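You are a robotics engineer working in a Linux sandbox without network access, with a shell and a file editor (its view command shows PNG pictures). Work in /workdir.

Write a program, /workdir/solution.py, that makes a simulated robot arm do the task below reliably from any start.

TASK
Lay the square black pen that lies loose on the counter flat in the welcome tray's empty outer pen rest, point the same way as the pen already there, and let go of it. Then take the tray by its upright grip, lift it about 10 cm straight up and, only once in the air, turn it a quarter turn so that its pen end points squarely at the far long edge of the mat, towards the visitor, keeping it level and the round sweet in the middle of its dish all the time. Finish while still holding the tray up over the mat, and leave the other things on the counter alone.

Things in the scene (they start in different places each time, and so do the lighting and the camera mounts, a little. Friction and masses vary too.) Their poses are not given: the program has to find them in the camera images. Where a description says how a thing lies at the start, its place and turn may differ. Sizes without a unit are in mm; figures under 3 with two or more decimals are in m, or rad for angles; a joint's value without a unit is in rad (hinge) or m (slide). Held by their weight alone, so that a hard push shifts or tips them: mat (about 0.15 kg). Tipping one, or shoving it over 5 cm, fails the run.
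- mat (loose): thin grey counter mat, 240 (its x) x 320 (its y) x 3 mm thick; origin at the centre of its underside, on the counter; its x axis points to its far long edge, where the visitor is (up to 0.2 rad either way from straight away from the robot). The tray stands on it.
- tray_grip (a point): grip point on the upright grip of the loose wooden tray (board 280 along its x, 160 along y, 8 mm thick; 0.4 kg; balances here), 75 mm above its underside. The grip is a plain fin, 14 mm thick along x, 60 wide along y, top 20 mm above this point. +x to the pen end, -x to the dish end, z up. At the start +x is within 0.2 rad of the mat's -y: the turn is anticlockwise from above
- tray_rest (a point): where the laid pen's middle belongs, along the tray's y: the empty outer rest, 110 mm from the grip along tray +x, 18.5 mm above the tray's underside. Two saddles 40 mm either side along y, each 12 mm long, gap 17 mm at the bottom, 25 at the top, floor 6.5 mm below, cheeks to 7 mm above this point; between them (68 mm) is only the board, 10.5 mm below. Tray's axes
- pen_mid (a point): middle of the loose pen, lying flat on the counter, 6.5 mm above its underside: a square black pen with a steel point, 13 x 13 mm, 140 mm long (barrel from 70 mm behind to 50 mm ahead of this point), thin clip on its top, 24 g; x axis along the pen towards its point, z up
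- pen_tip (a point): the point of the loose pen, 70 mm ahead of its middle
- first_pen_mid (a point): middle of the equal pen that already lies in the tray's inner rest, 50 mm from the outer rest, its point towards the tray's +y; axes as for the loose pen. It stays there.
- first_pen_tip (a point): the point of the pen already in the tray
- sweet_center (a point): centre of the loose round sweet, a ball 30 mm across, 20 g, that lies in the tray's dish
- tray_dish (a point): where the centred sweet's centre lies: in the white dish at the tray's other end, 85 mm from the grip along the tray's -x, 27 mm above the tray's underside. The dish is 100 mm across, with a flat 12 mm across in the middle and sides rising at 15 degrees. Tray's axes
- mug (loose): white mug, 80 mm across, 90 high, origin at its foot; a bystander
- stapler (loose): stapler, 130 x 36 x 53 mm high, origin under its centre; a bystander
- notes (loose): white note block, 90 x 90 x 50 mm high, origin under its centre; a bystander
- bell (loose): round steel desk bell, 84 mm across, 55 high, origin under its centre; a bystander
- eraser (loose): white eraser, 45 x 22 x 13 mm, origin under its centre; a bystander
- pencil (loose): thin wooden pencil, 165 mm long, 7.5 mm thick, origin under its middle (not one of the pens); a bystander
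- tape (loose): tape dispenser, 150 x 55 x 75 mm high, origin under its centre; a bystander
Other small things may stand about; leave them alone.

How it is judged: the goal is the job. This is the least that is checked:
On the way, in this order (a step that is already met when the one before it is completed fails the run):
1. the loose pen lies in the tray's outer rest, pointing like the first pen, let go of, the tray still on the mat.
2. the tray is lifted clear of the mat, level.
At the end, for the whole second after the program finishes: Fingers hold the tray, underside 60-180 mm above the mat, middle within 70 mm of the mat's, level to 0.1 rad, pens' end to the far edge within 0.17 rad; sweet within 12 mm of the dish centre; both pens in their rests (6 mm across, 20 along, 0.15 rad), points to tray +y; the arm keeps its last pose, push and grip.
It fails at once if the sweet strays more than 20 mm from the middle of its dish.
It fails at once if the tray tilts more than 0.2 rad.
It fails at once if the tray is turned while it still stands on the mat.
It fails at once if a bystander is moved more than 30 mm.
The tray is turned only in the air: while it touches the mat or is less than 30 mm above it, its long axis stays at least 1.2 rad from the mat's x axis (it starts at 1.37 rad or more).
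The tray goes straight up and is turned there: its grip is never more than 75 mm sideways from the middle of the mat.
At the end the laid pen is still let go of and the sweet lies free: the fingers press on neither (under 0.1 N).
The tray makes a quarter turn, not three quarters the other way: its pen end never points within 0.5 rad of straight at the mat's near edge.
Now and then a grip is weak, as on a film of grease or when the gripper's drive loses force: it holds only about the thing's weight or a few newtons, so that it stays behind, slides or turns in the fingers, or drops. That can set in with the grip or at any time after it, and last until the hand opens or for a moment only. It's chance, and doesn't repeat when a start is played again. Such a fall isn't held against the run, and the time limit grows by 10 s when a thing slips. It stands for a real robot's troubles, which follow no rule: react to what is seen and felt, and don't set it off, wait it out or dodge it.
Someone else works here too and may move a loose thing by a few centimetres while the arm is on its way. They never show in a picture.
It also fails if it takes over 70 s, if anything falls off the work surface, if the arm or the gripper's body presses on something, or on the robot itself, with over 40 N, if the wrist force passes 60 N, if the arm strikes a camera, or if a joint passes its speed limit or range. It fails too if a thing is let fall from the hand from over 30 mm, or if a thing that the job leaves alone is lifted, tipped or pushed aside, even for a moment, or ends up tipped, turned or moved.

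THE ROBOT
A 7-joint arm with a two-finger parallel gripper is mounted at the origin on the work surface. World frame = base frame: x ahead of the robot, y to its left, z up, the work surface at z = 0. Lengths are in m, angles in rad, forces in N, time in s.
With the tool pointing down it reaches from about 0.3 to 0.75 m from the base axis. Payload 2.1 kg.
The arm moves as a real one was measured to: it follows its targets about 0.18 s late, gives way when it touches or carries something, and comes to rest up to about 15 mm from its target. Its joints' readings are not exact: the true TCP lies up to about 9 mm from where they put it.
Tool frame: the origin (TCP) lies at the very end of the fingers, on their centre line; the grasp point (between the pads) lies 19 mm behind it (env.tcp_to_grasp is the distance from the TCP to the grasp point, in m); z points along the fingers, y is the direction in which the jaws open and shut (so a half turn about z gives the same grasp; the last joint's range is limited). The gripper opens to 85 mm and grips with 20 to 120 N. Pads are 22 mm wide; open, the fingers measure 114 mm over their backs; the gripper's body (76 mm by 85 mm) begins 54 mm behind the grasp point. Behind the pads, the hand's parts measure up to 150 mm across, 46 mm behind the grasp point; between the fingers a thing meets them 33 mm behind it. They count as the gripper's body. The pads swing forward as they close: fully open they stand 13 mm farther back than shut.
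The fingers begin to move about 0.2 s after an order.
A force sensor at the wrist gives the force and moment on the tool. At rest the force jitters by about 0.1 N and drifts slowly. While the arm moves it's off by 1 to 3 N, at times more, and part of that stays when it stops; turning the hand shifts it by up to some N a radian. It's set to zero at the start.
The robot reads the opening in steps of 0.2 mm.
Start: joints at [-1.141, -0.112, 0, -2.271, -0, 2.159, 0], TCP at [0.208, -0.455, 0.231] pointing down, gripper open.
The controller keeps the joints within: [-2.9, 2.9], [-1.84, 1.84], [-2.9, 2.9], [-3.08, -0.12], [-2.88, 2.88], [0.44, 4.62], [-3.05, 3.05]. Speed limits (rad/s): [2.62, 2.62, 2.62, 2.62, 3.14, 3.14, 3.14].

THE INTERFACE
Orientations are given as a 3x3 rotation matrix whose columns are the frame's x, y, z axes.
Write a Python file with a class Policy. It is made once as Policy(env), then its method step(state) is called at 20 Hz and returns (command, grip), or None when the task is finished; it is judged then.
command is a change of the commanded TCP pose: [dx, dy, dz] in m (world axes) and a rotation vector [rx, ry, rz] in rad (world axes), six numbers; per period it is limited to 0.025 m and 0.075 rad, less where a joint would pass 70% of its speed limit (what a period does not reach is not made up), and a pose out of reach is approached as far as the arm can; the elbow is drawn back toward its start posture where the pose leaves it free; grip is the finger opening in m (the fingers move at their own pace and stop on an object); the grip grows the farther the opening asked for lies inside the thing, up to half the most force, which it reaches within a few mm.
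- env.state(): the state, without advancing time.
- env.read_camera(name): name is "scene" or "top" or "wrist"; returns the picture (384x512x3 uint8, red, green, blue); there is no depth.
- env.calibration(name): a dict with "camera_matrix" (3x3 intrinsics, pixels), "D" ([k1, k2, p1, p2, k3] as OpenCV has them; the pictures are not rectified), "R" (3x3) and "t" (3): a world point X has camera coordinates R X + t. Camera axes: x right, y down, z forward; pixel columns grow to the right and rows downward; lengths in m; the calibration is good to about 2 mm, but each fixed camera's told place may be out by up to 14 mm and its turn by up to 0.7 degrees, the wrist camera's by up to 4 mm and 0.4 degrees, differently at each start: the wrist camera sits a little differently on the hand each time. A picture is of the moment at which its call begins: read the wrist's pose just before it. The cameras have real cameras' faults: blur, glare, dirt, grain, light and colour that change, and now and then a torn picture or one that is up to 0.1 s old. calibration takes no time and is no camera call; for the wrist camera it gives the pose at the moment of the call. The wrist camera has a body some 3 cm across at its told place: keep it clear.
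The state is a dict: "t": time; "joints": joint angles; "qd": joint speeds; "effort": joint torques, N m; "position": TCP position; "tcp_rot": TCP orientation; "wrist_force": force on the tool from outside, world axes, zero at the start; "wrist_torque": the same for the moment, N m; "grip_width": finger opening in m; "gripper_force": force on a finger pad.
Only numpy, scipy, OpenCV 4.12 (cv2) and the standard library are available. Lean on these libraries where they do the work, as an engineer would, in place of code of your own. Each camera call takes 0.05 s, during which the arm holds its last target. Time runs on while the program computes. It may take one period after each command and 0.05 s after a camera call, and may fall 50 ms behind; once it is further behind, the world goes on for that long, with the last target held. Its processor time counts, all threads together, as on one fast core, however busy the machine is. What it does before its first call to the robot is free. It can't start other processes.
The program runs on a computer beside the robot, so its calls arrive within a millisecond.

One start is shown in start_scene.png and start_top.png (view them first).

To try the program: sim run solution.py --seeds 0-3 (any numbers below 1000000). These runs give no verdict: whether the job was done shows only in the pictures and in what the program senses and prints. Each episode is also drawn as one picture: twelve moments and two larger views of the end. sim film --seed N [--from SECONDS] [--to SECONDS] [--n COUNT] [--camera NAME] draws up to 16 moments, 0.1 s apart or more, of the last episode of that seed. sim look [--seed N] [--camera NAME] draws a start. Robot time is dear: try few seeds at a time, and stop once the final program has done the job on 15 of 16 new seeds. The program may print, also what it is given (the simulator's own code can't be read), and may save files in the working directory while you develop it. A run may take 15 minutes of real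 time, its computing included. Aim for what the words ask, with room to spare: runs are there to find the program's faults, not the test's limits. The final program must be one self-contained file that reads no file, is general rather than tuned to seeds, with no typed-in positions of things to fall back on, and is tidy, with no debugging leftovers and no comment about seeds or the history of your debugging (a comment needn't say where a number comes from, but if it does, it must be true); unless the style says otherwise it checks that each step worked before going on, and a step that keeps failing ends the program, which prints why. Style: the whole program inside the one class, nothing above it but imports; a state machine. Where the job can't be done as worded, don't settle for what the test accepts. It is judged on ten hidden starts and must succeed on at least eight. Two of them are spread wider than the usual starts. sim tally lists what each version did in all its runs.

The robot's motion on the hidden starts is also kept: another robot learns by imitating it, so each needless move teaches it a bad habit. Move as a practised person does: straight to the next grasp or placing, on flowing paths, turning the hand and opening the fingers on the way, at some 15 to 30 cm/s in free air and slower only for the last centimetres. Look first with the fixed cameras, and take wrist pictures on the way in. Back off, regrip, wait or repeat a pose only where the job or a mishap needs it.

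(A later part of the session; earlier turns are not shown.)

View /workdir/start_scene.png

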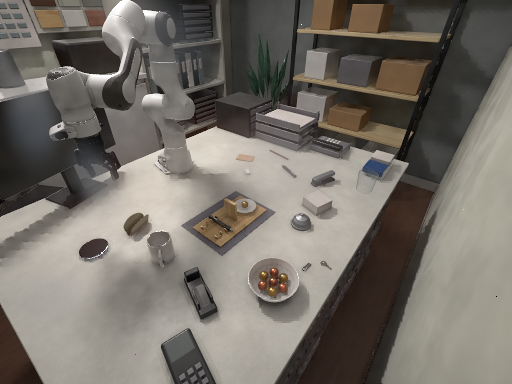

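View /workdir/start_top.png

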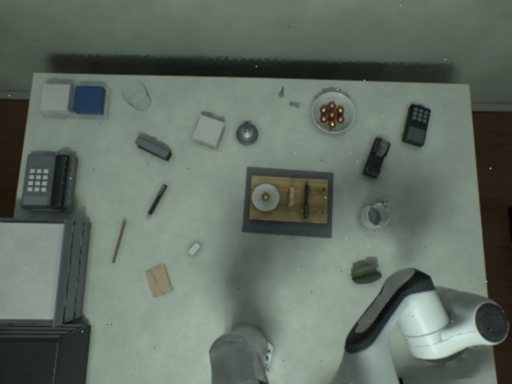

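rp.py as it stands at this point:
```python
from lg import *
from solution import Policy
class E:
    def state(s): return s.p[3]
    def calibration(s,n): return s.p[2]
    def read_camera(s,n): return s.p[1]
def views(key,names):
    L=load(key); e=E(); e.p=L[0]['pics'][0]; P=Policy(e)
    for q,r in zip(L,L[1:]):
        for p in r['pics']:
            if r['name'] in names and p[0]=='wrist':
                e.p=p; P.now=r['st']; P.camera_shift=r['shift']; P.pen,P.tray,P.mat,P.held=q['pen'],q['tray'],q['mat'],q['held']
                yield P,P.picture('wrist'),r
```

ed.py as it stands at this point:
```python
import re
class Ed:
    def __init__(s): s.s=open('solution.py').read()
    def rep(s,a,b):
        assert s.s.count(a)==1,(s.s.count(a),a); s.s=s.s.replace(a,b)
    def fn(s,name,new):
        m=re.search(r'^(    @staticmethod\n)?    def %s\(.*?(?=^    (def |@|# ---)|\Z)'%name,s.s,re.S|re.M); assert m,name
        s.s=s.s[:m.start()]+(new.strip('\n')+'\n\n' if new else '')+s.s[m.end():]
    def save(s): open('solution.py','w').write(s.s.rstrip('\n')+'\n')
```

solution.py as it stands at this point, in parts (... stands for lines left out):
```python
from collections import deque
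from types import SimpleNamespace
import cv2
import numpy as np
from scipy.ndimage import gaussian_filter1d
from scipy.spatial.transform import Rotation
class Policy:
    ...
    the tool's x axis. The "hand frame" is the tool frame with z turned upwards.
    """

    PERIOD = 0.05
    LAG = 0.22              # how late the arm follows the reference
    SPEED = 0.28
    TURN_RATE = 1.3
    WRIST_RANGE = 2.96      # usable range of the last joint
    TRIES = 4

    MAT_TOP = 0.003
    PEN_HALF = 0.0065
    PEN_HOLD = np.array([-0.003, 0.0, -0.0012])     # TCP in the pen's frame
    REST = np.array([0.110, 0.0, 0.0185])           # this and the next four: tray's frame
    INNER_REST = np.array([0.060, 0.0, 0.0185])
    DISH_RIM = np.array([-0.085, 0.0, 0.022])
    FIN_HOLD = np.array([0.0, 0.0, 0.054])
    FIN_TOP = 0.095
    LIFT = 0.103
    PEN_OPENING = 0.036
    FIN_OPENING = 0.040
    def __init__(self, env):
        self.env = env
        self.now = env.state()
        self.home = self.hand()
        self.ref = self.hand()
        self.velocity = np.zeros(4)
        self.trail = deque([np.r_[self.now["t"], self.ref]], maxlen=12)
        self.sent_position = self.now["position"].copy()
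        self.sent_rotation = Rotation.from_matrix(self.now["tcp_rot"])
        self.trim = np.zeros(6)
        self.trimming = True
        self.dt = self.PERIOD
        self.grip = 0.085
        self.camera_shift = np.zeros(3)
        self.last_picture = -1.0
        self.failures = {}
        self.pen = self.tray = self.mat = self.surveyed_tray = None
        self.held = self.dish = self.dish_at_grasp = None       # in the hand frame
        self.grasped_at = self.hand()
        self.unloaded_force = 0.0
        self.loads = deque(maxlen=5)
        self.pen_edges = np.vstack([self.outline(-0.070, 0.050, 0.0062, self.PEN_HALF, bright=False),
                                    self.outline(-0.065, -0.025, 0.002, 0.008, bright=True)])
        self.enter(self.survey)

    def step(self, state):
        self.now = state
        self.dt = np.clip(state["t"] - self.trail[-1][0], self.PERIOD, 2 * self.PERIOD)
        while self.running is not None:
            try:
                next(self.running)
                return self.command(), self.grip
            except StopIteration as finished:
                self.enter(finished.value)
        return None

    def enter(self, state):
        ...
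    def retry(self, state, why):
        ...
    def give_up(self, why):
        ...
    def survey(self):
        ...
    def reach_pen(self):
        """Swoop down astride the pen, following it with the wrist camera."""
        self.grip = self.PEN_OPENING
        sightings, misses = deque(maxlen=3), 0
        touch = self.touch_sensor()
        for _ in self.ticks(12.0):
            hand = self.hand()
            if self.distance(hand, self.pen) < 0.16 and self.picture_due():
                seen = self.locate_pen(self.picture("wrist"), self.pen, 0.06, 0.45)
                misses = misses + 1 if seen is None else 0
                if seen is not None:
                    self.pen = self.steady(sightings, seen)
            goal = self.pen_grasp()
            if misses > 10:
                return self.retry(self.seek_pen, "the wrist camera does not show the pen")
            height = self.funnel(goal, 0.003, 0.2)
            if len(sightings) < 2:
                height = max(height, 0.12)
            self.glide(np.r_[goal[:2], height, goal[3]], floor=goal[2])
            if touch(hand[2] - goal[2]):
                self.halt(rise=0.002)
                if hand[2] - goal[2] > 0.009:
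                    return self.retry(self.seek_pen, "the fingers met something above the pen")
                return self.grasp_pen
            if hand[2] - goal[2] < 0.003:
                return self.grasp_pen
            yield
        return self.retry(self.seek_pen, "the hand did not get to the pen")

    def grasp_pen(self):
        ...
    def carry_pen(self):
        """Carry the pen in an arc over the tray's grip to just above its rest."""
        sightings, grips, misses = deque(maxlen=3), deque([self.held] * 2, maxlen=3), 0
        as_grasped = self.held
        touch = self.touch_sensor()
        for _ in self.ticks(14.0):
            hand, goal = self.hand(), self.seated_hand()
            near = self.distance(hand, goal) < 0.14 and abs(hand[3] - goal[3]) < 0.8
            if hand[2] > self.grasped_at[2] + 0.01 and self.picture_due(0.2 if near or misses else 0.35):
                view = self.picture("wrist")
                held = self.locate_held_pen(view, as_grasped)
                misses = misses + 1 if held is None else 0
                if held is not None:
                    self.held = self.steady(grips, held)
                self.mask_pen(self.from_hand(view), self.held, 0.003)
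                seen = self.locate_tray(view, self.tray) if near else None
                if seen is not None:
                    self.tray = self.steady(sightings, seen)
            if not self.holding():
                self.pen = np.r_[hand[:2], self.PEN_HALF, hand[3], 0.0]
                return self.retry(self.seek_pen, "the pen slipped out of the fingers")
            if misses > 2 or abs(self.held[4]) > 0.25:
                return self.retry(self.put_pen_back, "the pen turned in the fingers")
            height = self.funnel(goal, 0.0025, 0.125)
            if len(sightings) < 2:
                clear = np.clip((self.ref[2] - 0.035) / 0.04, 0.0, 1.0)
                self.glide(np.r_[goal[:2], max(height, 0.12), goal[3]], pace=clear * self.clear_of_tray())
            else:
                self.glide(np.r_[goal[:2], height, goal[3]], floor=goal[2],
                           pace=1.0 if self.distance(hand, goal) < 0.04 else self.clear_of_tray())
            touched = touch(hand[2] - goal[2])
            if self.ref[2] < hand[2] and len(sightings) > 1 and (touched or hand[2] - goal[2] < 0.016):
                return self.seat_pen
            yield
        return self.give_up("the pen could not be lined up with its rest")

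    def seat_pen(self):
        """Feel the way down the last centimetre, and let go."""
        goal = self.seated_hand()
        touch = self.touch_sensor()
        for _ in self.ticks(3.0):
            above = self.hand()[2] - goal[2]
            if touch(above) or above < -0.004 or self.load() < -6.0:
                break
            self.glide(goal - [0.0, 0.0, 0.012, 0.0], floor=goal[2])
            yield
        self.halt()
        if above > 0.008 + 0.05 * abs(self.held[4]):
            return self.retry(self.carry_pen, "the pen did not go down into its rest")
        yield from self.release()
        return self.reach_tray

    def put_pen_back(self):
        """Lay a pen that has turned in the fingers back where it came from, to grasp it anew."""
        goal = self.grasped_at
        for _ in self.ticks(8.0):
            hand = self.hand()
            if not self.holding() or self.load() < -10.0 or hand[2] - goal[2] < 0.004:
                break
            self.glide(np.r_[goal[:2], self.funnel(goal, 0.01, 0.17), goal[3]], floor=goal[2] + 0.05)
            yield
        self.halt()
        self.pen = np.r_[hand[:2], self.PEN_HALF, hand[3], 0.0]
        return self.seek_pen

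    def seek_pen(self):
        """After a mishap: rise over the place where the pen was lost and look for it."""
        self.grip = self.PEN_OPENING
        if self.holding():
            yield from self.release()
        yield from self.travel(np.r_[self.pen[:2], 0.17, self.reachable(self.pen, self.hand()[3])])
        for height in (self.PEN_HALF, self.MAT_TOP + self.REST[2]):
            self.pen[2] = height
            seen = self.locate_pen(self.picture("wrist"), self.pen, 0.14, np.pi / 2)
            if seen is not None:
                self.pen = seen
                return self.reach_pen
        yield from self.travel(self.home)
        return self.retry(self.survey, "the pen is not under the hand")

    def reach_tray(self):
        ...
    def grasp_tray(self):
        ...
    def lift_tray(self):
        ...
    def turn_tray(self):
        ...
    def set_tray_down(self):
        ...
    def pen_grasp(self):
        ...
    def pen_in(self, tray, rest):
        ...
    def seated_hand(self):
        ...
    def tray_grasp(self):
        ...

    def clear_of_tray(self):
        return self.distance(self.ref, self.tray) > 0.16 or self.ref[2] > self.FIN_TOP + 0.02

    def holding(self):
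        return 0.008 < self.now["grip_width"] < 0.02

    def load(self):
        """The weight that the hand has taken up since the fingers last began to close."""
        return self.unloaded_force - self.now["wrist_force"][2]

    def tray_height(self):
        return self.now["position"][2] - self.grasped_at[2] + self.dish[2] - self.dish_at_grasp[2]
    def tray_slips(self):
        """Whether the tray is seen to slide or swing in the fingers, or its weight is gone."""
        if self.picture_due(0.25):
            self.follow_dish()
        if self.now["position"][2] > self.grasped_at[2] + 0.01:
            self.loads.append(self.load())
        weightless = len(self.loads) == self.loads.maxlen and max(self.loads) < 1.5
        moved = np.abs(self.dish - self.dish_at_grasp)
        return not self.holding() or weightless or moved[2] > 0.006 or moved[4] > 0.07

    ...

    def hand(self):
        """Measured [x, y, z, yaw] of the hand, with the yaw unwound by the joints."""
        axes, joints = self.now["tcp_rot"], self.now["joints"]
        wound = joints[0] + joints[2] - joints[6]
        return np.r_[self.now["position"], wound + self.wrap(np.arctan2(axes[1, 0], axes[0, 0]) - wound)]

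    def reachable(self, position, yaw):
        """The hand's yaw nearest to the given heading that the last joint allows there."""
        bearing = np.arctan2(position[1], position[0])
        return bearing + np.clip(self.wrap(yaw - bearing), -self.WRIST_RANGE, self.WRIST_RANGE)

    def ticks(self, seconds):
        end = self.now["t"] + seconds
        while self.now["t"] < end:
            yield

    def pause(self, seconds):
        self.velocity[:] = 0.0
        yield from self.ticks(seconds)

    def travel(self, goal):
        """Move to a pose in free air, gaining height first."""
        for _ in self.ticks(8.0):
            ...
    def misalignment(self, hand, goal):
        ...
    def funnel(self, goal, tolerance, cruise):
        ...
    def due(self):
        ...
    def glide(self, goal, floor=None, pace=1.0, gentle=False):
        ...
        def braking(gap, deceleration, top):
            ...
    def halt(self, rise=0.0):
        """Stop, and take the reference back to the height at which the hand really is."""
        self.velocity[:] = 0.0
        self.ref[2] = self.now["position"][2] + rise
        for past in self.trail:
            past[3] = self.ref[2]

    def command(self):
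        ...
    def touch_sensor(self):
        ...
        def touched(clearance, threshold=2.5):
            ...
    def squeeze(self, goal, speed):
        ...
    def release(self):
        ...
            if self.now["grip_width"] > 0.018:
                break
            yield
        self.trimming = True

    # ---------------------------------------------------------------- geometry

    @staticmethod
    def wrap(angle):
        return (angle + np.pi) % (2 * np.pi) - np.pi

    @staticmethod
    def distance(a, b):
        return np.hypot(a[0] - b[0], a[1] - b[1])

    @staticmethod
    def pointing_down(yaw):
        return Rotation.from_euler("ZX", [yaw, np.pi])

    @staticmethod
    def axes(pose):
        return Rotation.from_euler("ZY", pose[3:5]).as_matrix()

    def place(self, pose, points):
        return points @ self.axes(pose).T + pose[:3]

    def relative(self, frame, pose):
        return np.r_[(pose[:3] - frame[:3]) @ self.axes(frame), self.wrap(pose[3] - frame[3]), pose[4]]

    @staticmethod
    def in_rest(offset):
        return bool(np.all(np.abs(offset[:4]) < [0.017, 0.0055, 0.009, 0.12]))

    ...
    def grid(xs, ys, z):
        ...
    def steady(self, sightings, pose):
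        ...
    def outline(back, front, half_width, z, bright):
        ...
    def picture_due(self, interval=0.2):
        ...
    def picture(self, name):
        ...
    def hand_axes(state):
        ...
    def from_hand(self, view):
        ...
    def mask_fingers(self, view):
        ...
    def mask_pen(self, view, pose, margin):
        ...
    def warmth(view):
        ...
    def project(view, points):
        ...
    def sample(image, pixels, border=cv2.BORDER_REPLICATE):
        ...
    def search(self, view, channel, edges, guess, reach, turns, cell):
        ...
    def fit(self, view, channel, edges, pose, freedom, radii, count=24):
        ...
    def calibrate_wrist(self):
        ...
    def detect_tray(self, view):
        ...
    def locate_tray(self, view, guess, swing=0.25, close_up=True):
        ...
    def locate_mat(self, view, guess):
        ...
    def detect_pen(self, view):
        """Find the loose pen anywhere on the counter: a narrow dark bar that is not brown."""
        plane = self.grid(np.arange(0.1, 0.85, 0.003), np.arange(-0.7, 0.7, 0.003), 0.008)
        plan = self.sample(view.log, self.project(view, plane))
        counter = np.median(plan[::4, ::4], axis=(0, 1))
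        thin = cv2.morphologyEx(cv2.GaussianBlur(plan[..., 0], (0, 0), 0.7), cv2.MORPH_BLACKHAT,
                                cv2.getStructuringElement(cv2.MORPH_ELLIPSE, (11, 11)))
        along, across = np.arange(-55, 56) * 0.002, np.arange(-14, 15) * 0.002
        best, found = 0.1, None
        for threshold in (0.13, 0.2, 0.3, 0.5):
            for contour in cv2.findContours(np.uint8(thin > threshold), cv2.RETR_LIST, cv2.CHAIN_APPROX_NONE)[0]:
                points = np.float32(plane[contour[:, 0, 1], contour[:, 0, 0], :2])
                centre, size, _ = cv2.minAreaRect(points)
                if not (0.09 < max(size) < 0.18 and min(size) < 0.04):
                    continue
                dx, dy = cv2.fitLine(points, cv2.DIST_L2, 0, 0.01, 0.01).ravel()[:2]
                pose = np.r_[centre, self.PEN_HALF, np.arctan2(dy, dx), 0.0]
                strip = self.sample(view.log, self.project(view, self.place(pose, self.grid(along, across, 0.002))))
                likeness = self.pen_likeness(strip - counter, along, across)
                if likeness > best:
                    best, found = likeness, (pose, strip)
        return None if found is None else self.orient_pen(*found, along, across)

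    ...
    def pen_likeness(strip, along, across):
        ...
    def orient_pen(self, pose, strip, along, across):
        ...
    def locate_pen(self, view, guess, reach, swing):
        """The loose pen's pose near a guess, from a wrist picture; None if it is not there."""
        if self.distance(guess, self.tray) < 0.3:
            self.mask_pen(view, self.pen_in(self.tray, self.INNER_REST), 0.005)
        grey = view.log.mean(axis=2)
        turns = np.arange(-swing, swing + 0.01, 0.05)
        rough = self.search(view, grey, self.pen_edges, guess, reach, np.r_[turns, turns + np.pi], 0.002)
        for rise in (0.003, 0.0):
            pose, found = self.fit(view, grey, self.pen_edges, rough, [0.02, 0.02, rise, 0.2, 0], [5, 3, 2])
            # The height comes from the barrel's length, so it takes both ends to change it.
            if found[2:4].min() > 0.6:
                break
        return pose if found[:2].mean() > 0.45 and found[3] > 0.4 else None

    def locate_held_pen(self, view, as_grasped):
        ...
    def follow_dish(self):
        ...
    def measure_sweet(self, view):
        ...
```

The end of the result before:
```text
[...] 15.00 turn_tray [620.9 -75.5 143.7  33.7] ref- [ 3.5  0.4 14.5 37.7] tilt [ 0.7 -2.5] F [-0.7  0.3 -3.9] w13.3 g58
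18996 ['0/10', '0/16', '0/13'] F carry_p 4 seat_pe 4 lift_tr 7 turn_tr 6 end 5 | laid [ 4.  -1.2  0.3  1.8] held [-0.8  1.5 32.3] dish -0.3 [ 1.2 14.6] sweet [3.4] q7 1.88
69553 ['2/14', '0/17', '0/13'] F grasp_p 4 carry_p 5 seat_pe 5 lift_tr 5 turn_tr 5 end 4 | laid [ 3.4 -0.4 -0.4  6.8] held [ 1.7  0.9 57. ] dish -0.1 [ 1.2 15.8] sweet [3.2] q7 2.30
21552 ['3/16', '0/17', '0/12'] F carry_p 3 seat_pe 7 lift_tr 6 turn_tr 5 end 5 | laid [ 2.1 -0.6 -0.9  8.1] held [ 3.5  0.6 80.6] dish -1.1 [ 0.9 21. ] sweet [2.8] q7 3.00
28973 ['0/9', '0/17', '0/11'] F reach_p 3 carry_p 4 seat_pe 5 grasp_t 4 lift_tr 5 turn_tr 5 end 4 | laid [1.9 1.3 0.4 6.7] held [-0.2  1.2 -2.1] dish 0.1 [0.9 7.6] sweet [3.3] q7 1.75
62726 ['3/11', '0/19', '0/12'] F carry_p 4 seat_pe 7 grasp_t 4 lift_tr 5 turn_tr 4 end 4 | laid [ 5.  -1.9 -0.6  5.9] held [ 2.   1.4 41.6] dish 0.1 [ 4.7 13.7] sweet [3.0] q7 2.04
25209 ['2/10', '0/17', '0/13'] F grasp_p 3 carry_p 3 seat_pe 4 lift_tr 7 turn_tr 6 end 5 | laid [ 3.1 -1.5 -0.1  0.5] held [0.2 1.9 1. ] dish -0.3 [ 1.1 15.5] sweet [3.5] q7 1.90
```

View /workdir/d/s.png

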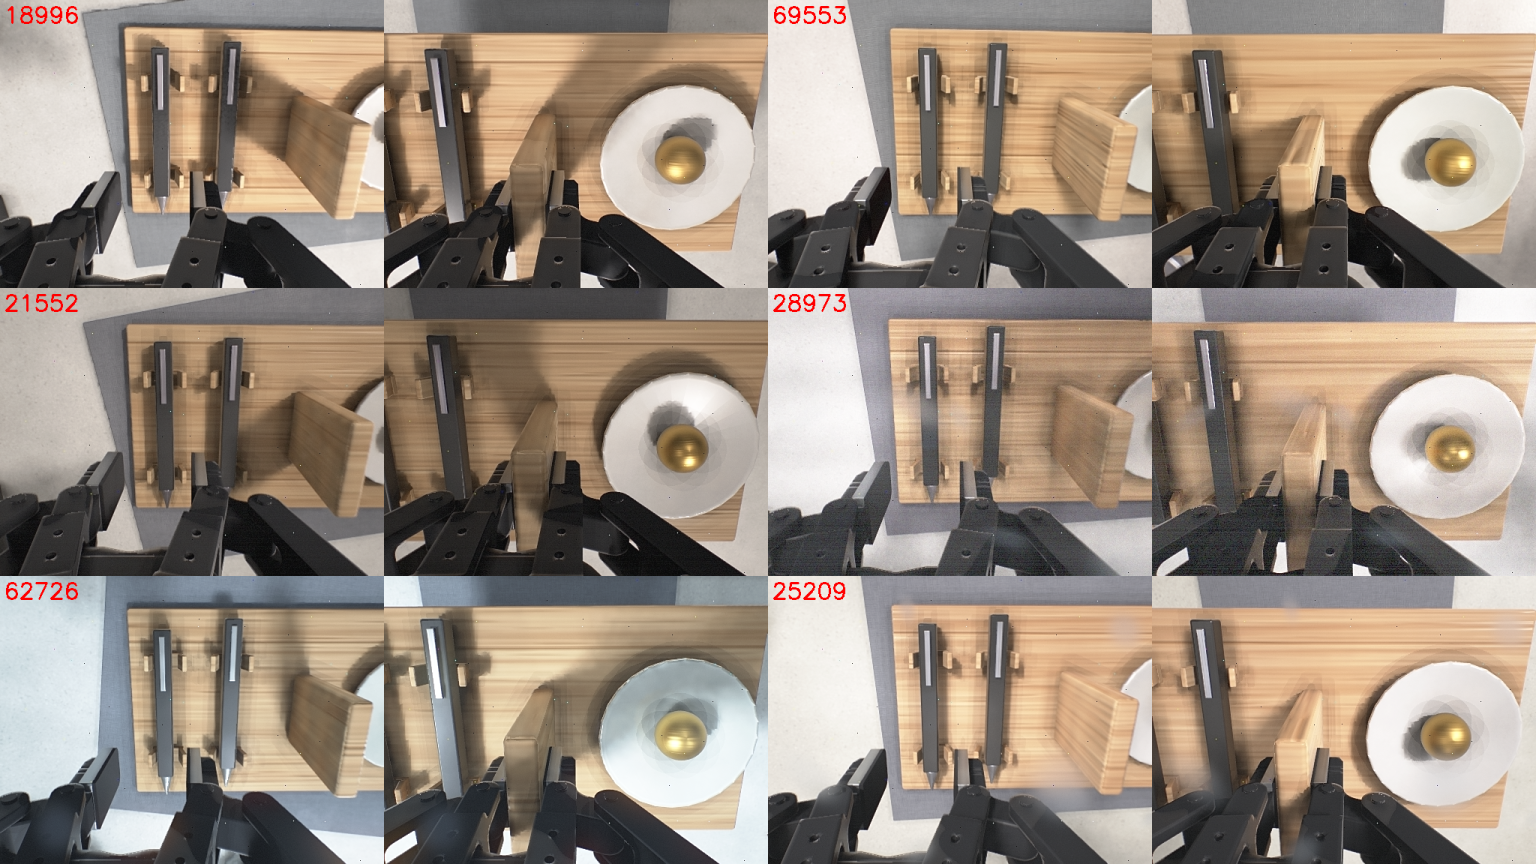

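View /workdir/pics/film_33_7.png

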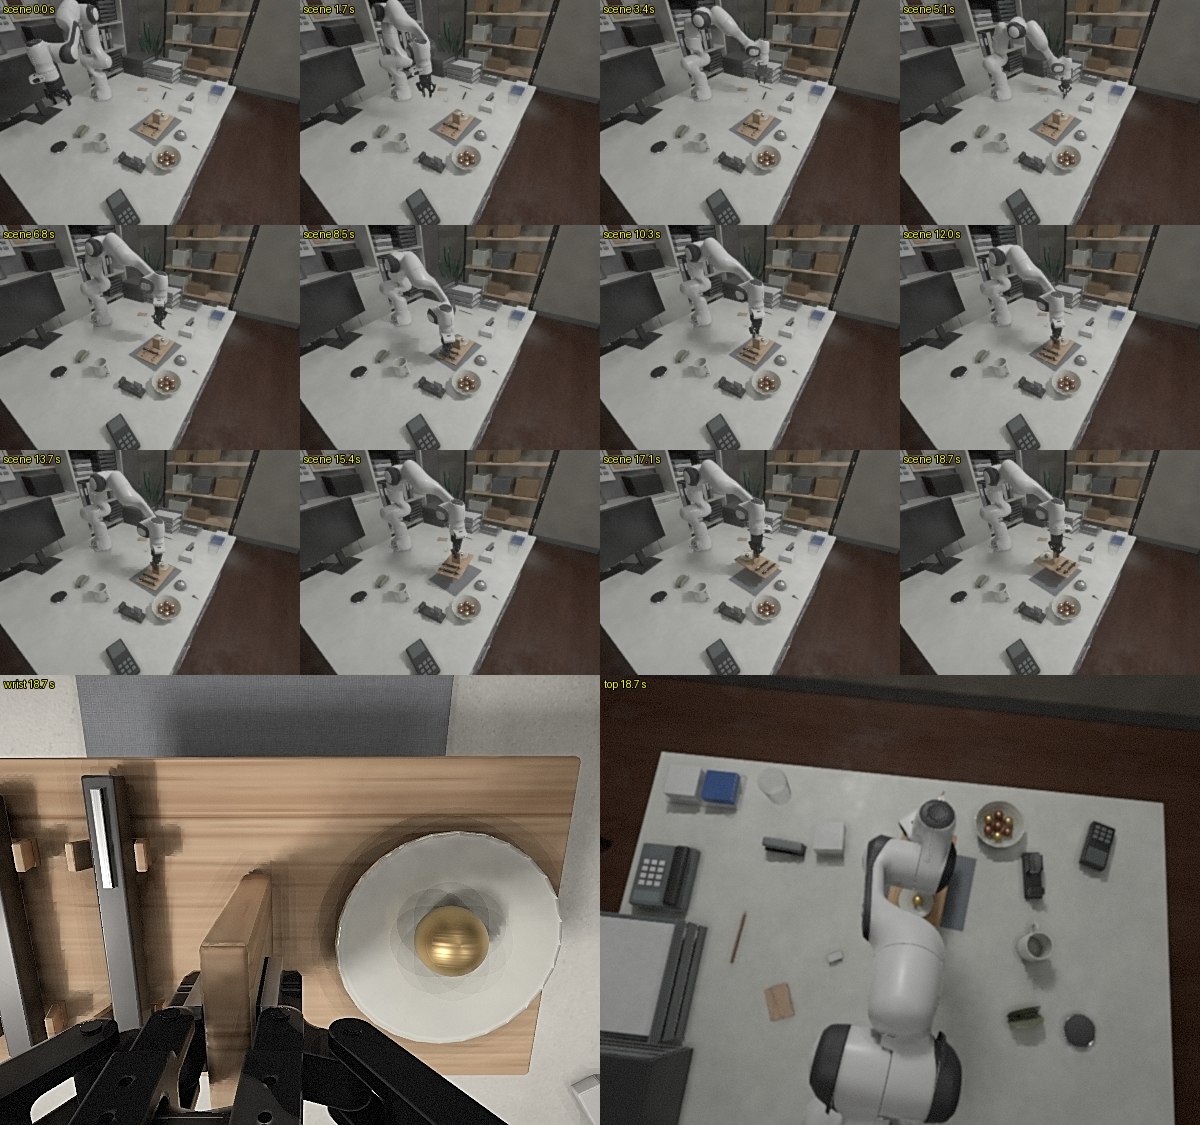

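```bash
cd /workdir; cat > t9.py <<'E'
from rp import *
import glob
np.set_printoptions(precision=2)
keys=[f[5:10] for f in glob.glob('d/run*.pkl')]
for key in keys:
    o=[]
    for P,v,r in views(key,['reach_pen']):
        ev=[e for e in r['ev'] if e[1] is not None]
        if not ev or r['hand'][2]<.06: continue
        p=ev[0][1]; en=[]
        for xs in (np.arange(.053,.063,.001),np.arange(-.082,-.072,.001)):
            px=P.project(v,P.place(p,P.grid(xs,np.arange(-.008,.0081,.001),0.)))
            g=P.sample(v.log.mean(2),px); u=P.sample(v.usable,px,0).mean()
            en.append(np.abs(np.diff(g,axis=1)).mean() if u>.95 else np.nan)
        o.append(en[0]/en[1])
    print(key,np.array(o))
S=[]
for f in sorted(glob.glob('d/start*.pkl')):
    D=pickle.load(open(f,'rb')); S.append([('top',D[c][0][0],D[c][1],D['st']) for c in ('top','scene')])
for p,q in S:
    e=E(); e.p=p; P=Policy(e); v=P.picture('top'); rec=[]; o=P.pen_likeness
    def g(strip,al,ac):
        r=o(strip,al,ac); gr=strip.mean(2); w=strip[...,0]-strip[...,2]; d=gr[:,abs(ac)>.017].mean(1)-gr[:,abs(ac)<.005].mean(1); m=abs(al)<.05
        rec.append((r,np.median(w[m][:,abs(ac)<.005])-np.median(w[m][:,abs(ac)>.017]),(d>.5*np.median(d[m])).sum()*.002,np.median(d[m]))); return r
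    P.pen_likeness=g; P.detect_pen(v); rec=np.array(sorted(rec,reverse=True)); oth=[x for x in rec if abs(x[1]-rec[0][1])>.03 or abs(x[2]-rec[0][2])>.012]
    t=P.detect_tray(v); m=P.locate_mat(v,np.r_[t[:2],0,t[3]+np.pi/2,0]); e.p=q; m2=P.locate_mat(P.picture('scene'),m)
    print(rec[0],*oth[:2],None if m2 is None else '%.3f'%(m2[3]-m[3]))
E
python3 t9.py
```

```text
69553 [ nan  nan 5.5  4.86 4.65 3.94 3.89 3.28]
71150 [ nan 6.8  6.53 4.63 5.13 4.85 4.74 4.63]
31421 [  nan 14.1    nan   nan 14.43   nan]
21552 [  nan  8.62  8.75 10.69  7.3    nan   nan  6.12  5.1 ]
62726 [ nan  nan  nan 4.72  nan]
01257 [11.55 10.68  9.84  2.77  5.02   nan   nan  5.12]
18996 [ nan 6.2  5.66  nan  nan  nan  nan]
25209 [4.49  nan  nan  nan  nan]
28973 [8.88 7.15  nan  nan  nan  nan]
[0.53 0.03 0.12 0.73] [0.41 0.1  0.15 0.41] [0.41 0.1  0.15 0.41] -0.001
[ 0.48 -0.03  0.12  0.46] [0.33 0.13 0.15 0.41] [0.32 0.13 0.15 0.41] 0.007
[ 0.53 -0.03  0.13  0.96] [ 0.27 -0.03  0.2   0.65] [0.27 0.11 0.15 0.43] 0.009
[0.53 0.06 0.13 0.71] [0.33 0.12 0.15 0.42] [0.32 0.12 0.15 0.42] 0.003
[ 0.53 -0.04  0.12  0.5 ] [ 0.2  -0.01  0.17  0.24] [ 0.12 -0.02  0.1   0.26] 0.012
[0.56 0.03 0.12 0.91] [0.34 0.15 0.15 0.43] [0.34 0.15 0.15 0.43] 0.010
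[ 0.57 -0.01  0.12  0.94] [0.33 0.15 0.15 0.46] [0.32 0.15 0.15 0.46] 0.005
[ 0.57 -0.05  0.12  0.9 ] [0.38 0.09 0.15 0.32] [0.37 0.09 0.15 0.32] 0.011
[ 0.5  -0.06  0.09  1.01] [ 0.38 -0.05  0.13  0.68] [ 0.38 -0.05  0.13  0.67] 0.000
[0.51 0.02 0.13 0.86] [0.39 0.12 0.15 0.49] [0.39 0.12 0.15 0.49] -0.012
[ 0.48 -0.04  0.12  0.62] [0.4  0.08 0.15 0.33] [0.26 0.   0.12 0.47] -0.001
[ 0.56 -0.04  0.12  0.97] [0.34 0.13 0.16 0.39] [0.34 0.13 0.15 0.39] -0.001
[ 0.54 -0.01  0.13  0.77] [0.24 0.02 0.2  0.92] [0.17 0.18 0.15 0.44] 0.004
[ 0.51 -0.03  0.13  0.43] [ 0.22 -0.01  0.21  0.27] [ 0.1  -0.    0.1   0.23] -0.002
[ 0.54 -0.04  0.13  0.79] [0.48 0.08 0.15 0.5 ] [0.48 0.08 0.15 0.5 ] 0.002
[ 0.49 -0.03  0.09  0.89] [ 0.47 -0.03  0.12  1.28] [ 0.46 -0.04  0.12  1.25] -0.005
[0.56 0.02 0.12 0.89] [0.26 0.18 0.15 0.35] [0.25 0.01 0.22 0.32] 0.005
[ 0.55 -0.06  0.12  0.93] [0.46 0.06 0.15 0.45] [0.46 0.06 0.15 0.45] 0.009
```

```bash
cd /workdir; cat > e3.py <<'E'
from ed import Ed
e=Ed()
e.fn('pen_likeness','''
    @staticmethod
    def pen_likeness(strip, along, across):
        """How well a strip of log colour, relative to the counter's, matches the pen."""
        grey, warmth = strip.mean(axis=2), strip[..., 0] - strip[..., 2]
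        middle, core, flanks = np.abs(along) < 0.05, np.abs(across) < 0.005, np.abs(across) > 0.017
        bar = cv2.GaussianBlur(np.outer(np.abs(along) < 0.063, np.abs(across) < 0.0075) * 1.0, (0, 0), 1.5)
        shape = -np.corrcoef(bar.ravel(), grey.ravel())[0, 1]
        tints = [np.median(warmth[middle][:, side * across > 0.017]) for side in (1, -1)]
        brown = np.median(warmth[middle][:, core]) - np.mean(tints)
        section = grey[middle].mean(axis=0)
        width = np.sum(section < (section.min() + section.max()) / 2) * (across[1] - across[0])
        darkness = grey[:, flanks].mean(axis=1) - grey[:, core].mean(axis=1)
        length = np.sum(darkness > 0.5 * np.median(darkness[middle])) * (along[1] - along[0])
        excess = np.array([brown - 0.05, np.abs(tints).max() - 0.1, width - 0.022, length - 0.138])
        return shape - np.maximum(excess, 0.0) @ [2.0, 2.0, 20.0, 15.0]
''')
e.rep("best, found = 0.1, None","best, found = 0.5, None")
e.rep("if likeness > best:","if likeness > best and all(self.distance(pose, other) > 0.04 for other in self.not_pens):")
e.rep("        self.failures = {}\n","        self.failures = {}\n        self.not_pens = []\n")
e.rep('''            if misses > 10:
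''','''            if misses > 12:
                if not sightings and self.held is None:
                    self.not_pens.append(self.pen)
''')
e.rep('''        return pose if found[:2].mean() > 0.45 and found[3] > 0.4 else None
''','''        if found[4:6].min() > 0.6:
            return pose if found[:2].mean() > 0.4 and found[3] > 0.4 else None
        if found[:2].min() < 0.4 or found[2:4].max() < 0.5:
            return None
        return self.orient_by_point(view, grey, pose, guess)

    def orient_by_point(self, view, grey, pose, guess):
        """With no clip in sight, the front is the end with something beyond it, or as guessed."""
        reverse = np.r_[self.place(pose, np.array([-0.02, 0.0, 0.0])), pose[3] + np.pi, 0.0]
        point = self.grid(np.arange(0.053, 0.063, 0.001), np.arange(-0.008, 0.0085, 0.001), 0.0)
        pixels = [self.project(view, self.place(option, point)) for option in (pose, reverse)]
        if not self.sample(view.usable, np.vstack(pixels), cv2.BORDER_CONSTANT).all():
            return pose if np.cos(pose[3] - guess[3]) > 0 else reverse
        ahead, behind = (np.abs(np.diff(self.sample(grey, end), axis=1)).mean() for end in pixels)
        return pose if ahead > behind else reverse
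''')
e.fn('reachable','''
    def reachable(self, position, yaw):
        """The hand's yaw nearest to the given heading that the last joint allows there."""
        hand = self.hand()
        bearing = np.arctan2(position[1], position[0])
        nearest = hand[3] + self.wrap(yaw - hand[3])
        # A hand that is almost there does not go round the other way for a small excess.
        almost = abs(nearest - hand[3]) < 2.0 and abs(nearest - bearing) < np.pi + 0.15
        yaw = nearest if almost else bearing + self.wrap(yaw - bearing)
        neutral = bearing + hand[3] + self.now["joints"][6] - np.arctan2(hand[1], hand[0])
        return np.clip(yaw, neutral - self.WRIST_RANGE, neutral + self.WRIST_RANGE)
''')
e.rep("WRIST_RANGE = 2.96","WRIST_RANGE = 2.94")
e.rep('''        self.dt = np.clip(''','''        self.pad_forces.append(state["gripper_force"])
        self.dt = np.clip(''')
e.rep("        self.loads = deque(maxlen=5)\n","        self.loads = deque(maxlen=5)\n        self.pad_forces = deque(maxlen=3)\n")
e.rep('''    def load(self):''','''    def grip_weak(self):
        return max(self.pad_forces) < 20.0

    def load(self):''')
e.rep('"""Whether the tray is seen to slide or swing in the fingers, or its weight is gone."""','"""Whether the grip is weak, the weight is gone, or the tray is seen to slide or swing."""')
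e.rep("return not self.holding() or weightless or","return not self.holding() or self.grip_weak() or weightless or")
e.rep('''            if misses > 2 or abs''','''            if self.grip_weak() and self.distance(hand, self.grasped_at) < self.distance(hand, goal):
                return self.retry(self.put_pen_back, "the grip on the pen is weak")
            if misses > 2 or abs''')
e.fn('put_pen_back','''
    def put_pen_back(self):
        """Lay a badly held pen back where it came from, to grasp it anew."""
        goal = self.grasped_at
        for _ in self.ticks(9.0):
            hand = self.hand()
            down = hand[2] - goal[2] < 0.004 and self.ref[2] - goal[2] < 0.01
            if down or not self.holding() or self.load() < -10.0:
                break
            height = self.funnel(goal, 0.01, 0.17)
            self.glide(np.r_[goal[:2], height, goal[3]], floor=goal[2] + 0.06 * abs(np.sin(self.held[4])),
                       pace=self.clear_of_tray() or self.distance(hand, goal) < 0.03)
            yield
        self.halt()
        self.pen = np.r_[self.place(np.r_[hand, 0.0], self.held[:3])[:2], self.pen[2], hand[3], 0.0]
        yield from self.release()
        return self.reach_pen if down else self.seek_pen
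''')
e.rep('''        self.grip = self.PEN_OPENING
        if self.holding():
            yield from self.release()
''','''        yield from self.release()
''')
e.rep('''            if len(sightings) < 2:
                height = max(height, 0.12)
            self.glide(np.r_[goal[:2], height, goal[3]], floor=goal[2])
''','''            if len(sightings) < 2:
                height = max(height, 0.12 if misses else min(self.ref[2], 0.12))
            self.glide(np.r_[goal[:2], height, goal[3]], floor=goal[2], pace=hand[2] > min(height - 0.03, 0.1))
''')
e.rep("if hand[2] - goal[2] < 0.003:","if sightings and hand[2] - goal[2] < 0.003 and self.misalignment(hand, goal) < 0.009:")
e.rep('''        self.velocity[:] = 0.0
        self.trimming = False
        for _ in self.ticks(1.0):''','''        self.velocity[:] = 0.0
        self.trimming = False
        for _ in self.ticks(1.0):''')
e.save()
E
python3 e3.py; cat > t10.py <<'E'
from rp import *
import glob
np.set_printoptions(precision=2)
S=[]
for f in sorted(glob.glob('d/start*.pkl')):
    D=pickle.load(open(f,'rb')); S+=[('top',im,D['top'][1],D['st']) for im in D['top'][0][:1]]
for k in sys.argv[1:]: S+=[p for p in load(k)[0]['pics'] if p[0]=='top']
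for p in S[18 if sys.argv[1:] else 0:]:
    e=E(); e.p=p; P=Policy(e); v=P.picture('top'); rec=[]; o=P.pen_likeness; pl=P.place; last=[0]
    def h(a,b): last[0]=a; return pl(a,b)
    def g(*a): r=o(*a); rec.append((r,*last[0][:2])); return r
    P.place=h;P.pen_likeness=g; P.detect_pen(v); rec=np.array(sorted(rec,reverse=True))
    print(rec[0],*[x for x in rec if np.hypot(*(x-rec[0])[1:])>.03][:1])
E
python3 t10.py | paste - - -; python3 mkdev.py; sim run dev.py --seeds 9-16 | tee o.txt | grep -v drawn; python3 sm.py $(grep KEY o.txt | awk '{print $2}')
```

View /workdir/d/s.png

```text
[0.93 0.48 0.37] [0.62 0.72 0.39]	[0.88 0.42 0.26] [0.47 0.44 0.46]	[0.93 0.6  0.32] [ 0.46  0.79 -0.36]
[0.92 0.4  0.38] [0.69 0.67 0.14]	[0.93 0.64 0.28] [ 0.52  0.8  -0.39]	[0.96 0.48 0.43] [0.51 0.34 0.5 ]
[0.97 0.59 0.17] [0.49 0.41 0.5 ]	[0.97 0.6  0.33] [0.61 0.45 0.09]	[0.9  0.49 0.34] [0.78 0.67 0.32]
[0.91 0.46 0.31] [0.72 0.68 0.37]	[0.88 0.45 0.29] [ 0.66  0.47 -0.06]	[0.96 0.52 0.34] [0.66 0.71 0.12]
[0.94 0.48 0.38] [0.87 0.7  0.37]	[0.91 0.5  0.36] [0.6  0.65 0.09]	[0.94 0.56 0.24] [0.75 0.71 0.41]
[0.89 0.48 0.39] [0.87 0.72 0.42]	[0.96 0.49 0.36] [0.86 0.68 0.32]	[0.95 0.51 0.29] [0.67 0.35 0.47]
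seed 9: ran (17.55 s)
  peaks (forces smoothed over 0.04 s; joint_speed as a share of its limit): {'wrist_N': 5.3, 'joint_speed': 0.37}; upsets: ['pen was moved 22 mm at 3.4 s']
  printed:
    KEY 47730
    16.2 s: done
    survey@0.0 reach_pen@0.0 grasp_pen@5.2 carry_pen@5.8 seat_pen@8.9 reach_tray@9.6 grasp_tray@11.8 lift_tray@12.6 turn_tray@13.7 end@16.2
seed 10: ran (17.3 s)
  peaks (forces smoothed over 0.04 s; joint_speed as a share of its limit): {'wrist_N': 5.79, 'joint_speed': 0.36}
  printed:
    KEY 66760
    15.9 s: done
    survey@0.0 reach_pen@0.0 grasp_pen@4.5 carry_pen@5.0 seat_pen@8.8 reach_tray@9.3 grasp_tray@11.6 lift_tray@12.2 turn_tray@13.4 end@15.9
seed 11: ran (17.6 s)
  peaks (forces smoothed over 0.04 s; joint_speed as a share of its limit): {'wrist_N': 6.68, 'joint_speed': 0.38}
  printed:
    KEY 38704
    16.2 s: done
    survey@0.0 reach_pen@0.0 grasp_pen@4.5 carry_pen@5.0 seat_pen@8.7 reach_tray@9.2 grasp_tray@11.4 lift_tray@12.2 turn_tray@13.3 end@16.2
seed 12: ran (17.45 s)
  peaks (forces smoothed over 0.04 s; joint_speed as a share of its limit): {'wrist_N': 8.32, 'joint_speed': 0.37}
  printed:
    KEY 56683
    16.1 s: done
    survey@0.0 reach_pen@0.0 grasp_pen@4.6 carry_pen@5.1 seat_pen@8.8 reach_tray@9.3 grasp_tray@11.4 lift_tray@12.2 turn_tray@13.3 end@16.1
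seed 13: ran (17.15 s)
  peaks (forces smoothed over 0.04 s; joint_speed as a share of its limit): {'wrist_N': 6.31, 'joint_speed': 0.38}; upsets: ['pen was moved 32 mm at 2.9 s']
  printed:
    KEY 72458
    15.8 s: done
    survey@0.0 reach_pen@0.0 grasp_pen@4.6 carry_pen@5.2 seat_pen@8.2 reach_tray@8.8 grasp_tray@10.9 lift_tray@11.7 turn_tray@12.8 end@15.8
seed 14: ran (16.95 s)
  peaks (forces smoothed over 0.04 s; joint_speed as a share of its limit): {'wrist_N': 6.76, 'joint_speed': 0.56}
  printed:
    KEY 54737
    15.6 s: done
    survey@0.0 reach_pen@0.0 grasp_pen@4.3 carry_pen@4.9 seat_pen@7.9 reach_tray@8.7 grasp_tray@11.1 lift_tray@11.8 turn_tray@12.9 end@15.6
seed 15: ran (16.7 s)
  peaks (forces smoothed over 0.04 s; joint_speed as a share of its limit): {'wrist_N': 5.57, 'joint_speed': 0.36}
  printed:
    KEY 62025
    15.3 s: done
    survey@0.0 reach_pen@0.0 grasp_pen@4.6 carry_pen@5.1 seat_pen@8.2 reach_tray@8.8 grasp_tray@10.8 lift_tray@11.5 turn_tray@12.6 end@15.3
seed 16: ran (17.9 s)
  peaks (forces smoothed over 0.04 s; joint_speed as a share of its limit): {'wrist_N': 6.54, 'joint_speed': 0.51}; upsets: ['pen was moved 20 mm at 2.9 s']
  printed:
    KEY 66347
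    16.6 s: done
    survey@0.0 reach_pen@0.0 grasp_pen@4.7 carry_pen@5.2 seat_pen@9.1 reach_tray@9.8 grasp_tray@12.2 lift_tray@12.9 turn_tray@14.1 end@16.6
8 run
47730 ['0/13', '0/16', '0/11'] F carry_p 3 seat_pe 5 lift_tr 5 turn_tr 5 end 4 | laid [ 2.4  1.7  0.5 -5.2] held [  0.6   1.5 143.9] dish -0.3 [ 1.1 13.5] sweet [2.6] q7 1.77
66760 ['0/9', '0/18', '0/14'] F reach_p 3 seat_pe 4 reach_t 4 lift_tr 6 turn_tr 5 end 5 | laid [ 3.  -1.2  0.4  3.1] held [0.  1.  0.2] dish -0.5 [ 0.8 21.6] sweet [2.9] q7 1.73
38704 ['2/11', '0/17', '0/13'] F carry_p 3 seat_pe 8 lift_tr 6 turn_tr 5 end 4 | laid [ 3.8  0.  -0.9  7.6] held [ 2.5  2.5 50.8] dish -0.9 [ 1. 12.] sweet [2.6] q7 1.88
56683 ['1/9', '0/16', '0/13'] F carry_p 3 seat_pe 7 lift_tr 6 turn_tr 5 end 5 | laid [ 5.2  0.4  0.  -5.2] held [ 3.3  1.  67.9] dish -2.0 [ 0.8 13.5] sweet [3.1] q7 1.62
72458 ['1/10', '0/16', '0/11'] F carry_p 4 seat_pe 4 lift_tr 6 turn_tr 6 end 5 | laid [ 2.9  1.8 -1.1  7.7] held [ 2.   2.5 55.2] dish -2.0 [ 1.3 22.4] sweet [3.1] q7 1.55
54737 ['3/10', '1/18', '0/11'] F carry_p 3 seat_pe 7 lift_tr 6 turn_tr 5 end 5 | laid [ 4.2 -0.8  0.  22.2] held [ 2.4  2.3 76.1] dish 0.2 [ 0.5 12. ] sweet [2.4] q7 2.32
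62025 ['0/9', '1/16', '0/11'] F carry_p 3 seat_pe 12 lift_tr 5 turn_tr 4 end 3 | laid [ 4.1 -1.9 -0.2  4.4] held [-0.3  1.4 -6.2] dish -3.2 [ 0.9 13.5] sweet [2.4] q7 1.29
66347 ['2/10', '0/18', '0/14'] F carry_p 3 seat_pe 6 lift_tr 7 turn_tr 6 end 5 | laid [ 3.1 -1.7 -0.4  3.4] held [  2.6   1.6 100.8] dish -0.4 [ 0.9 10.9] sweet [3.3] q7 2.54
```

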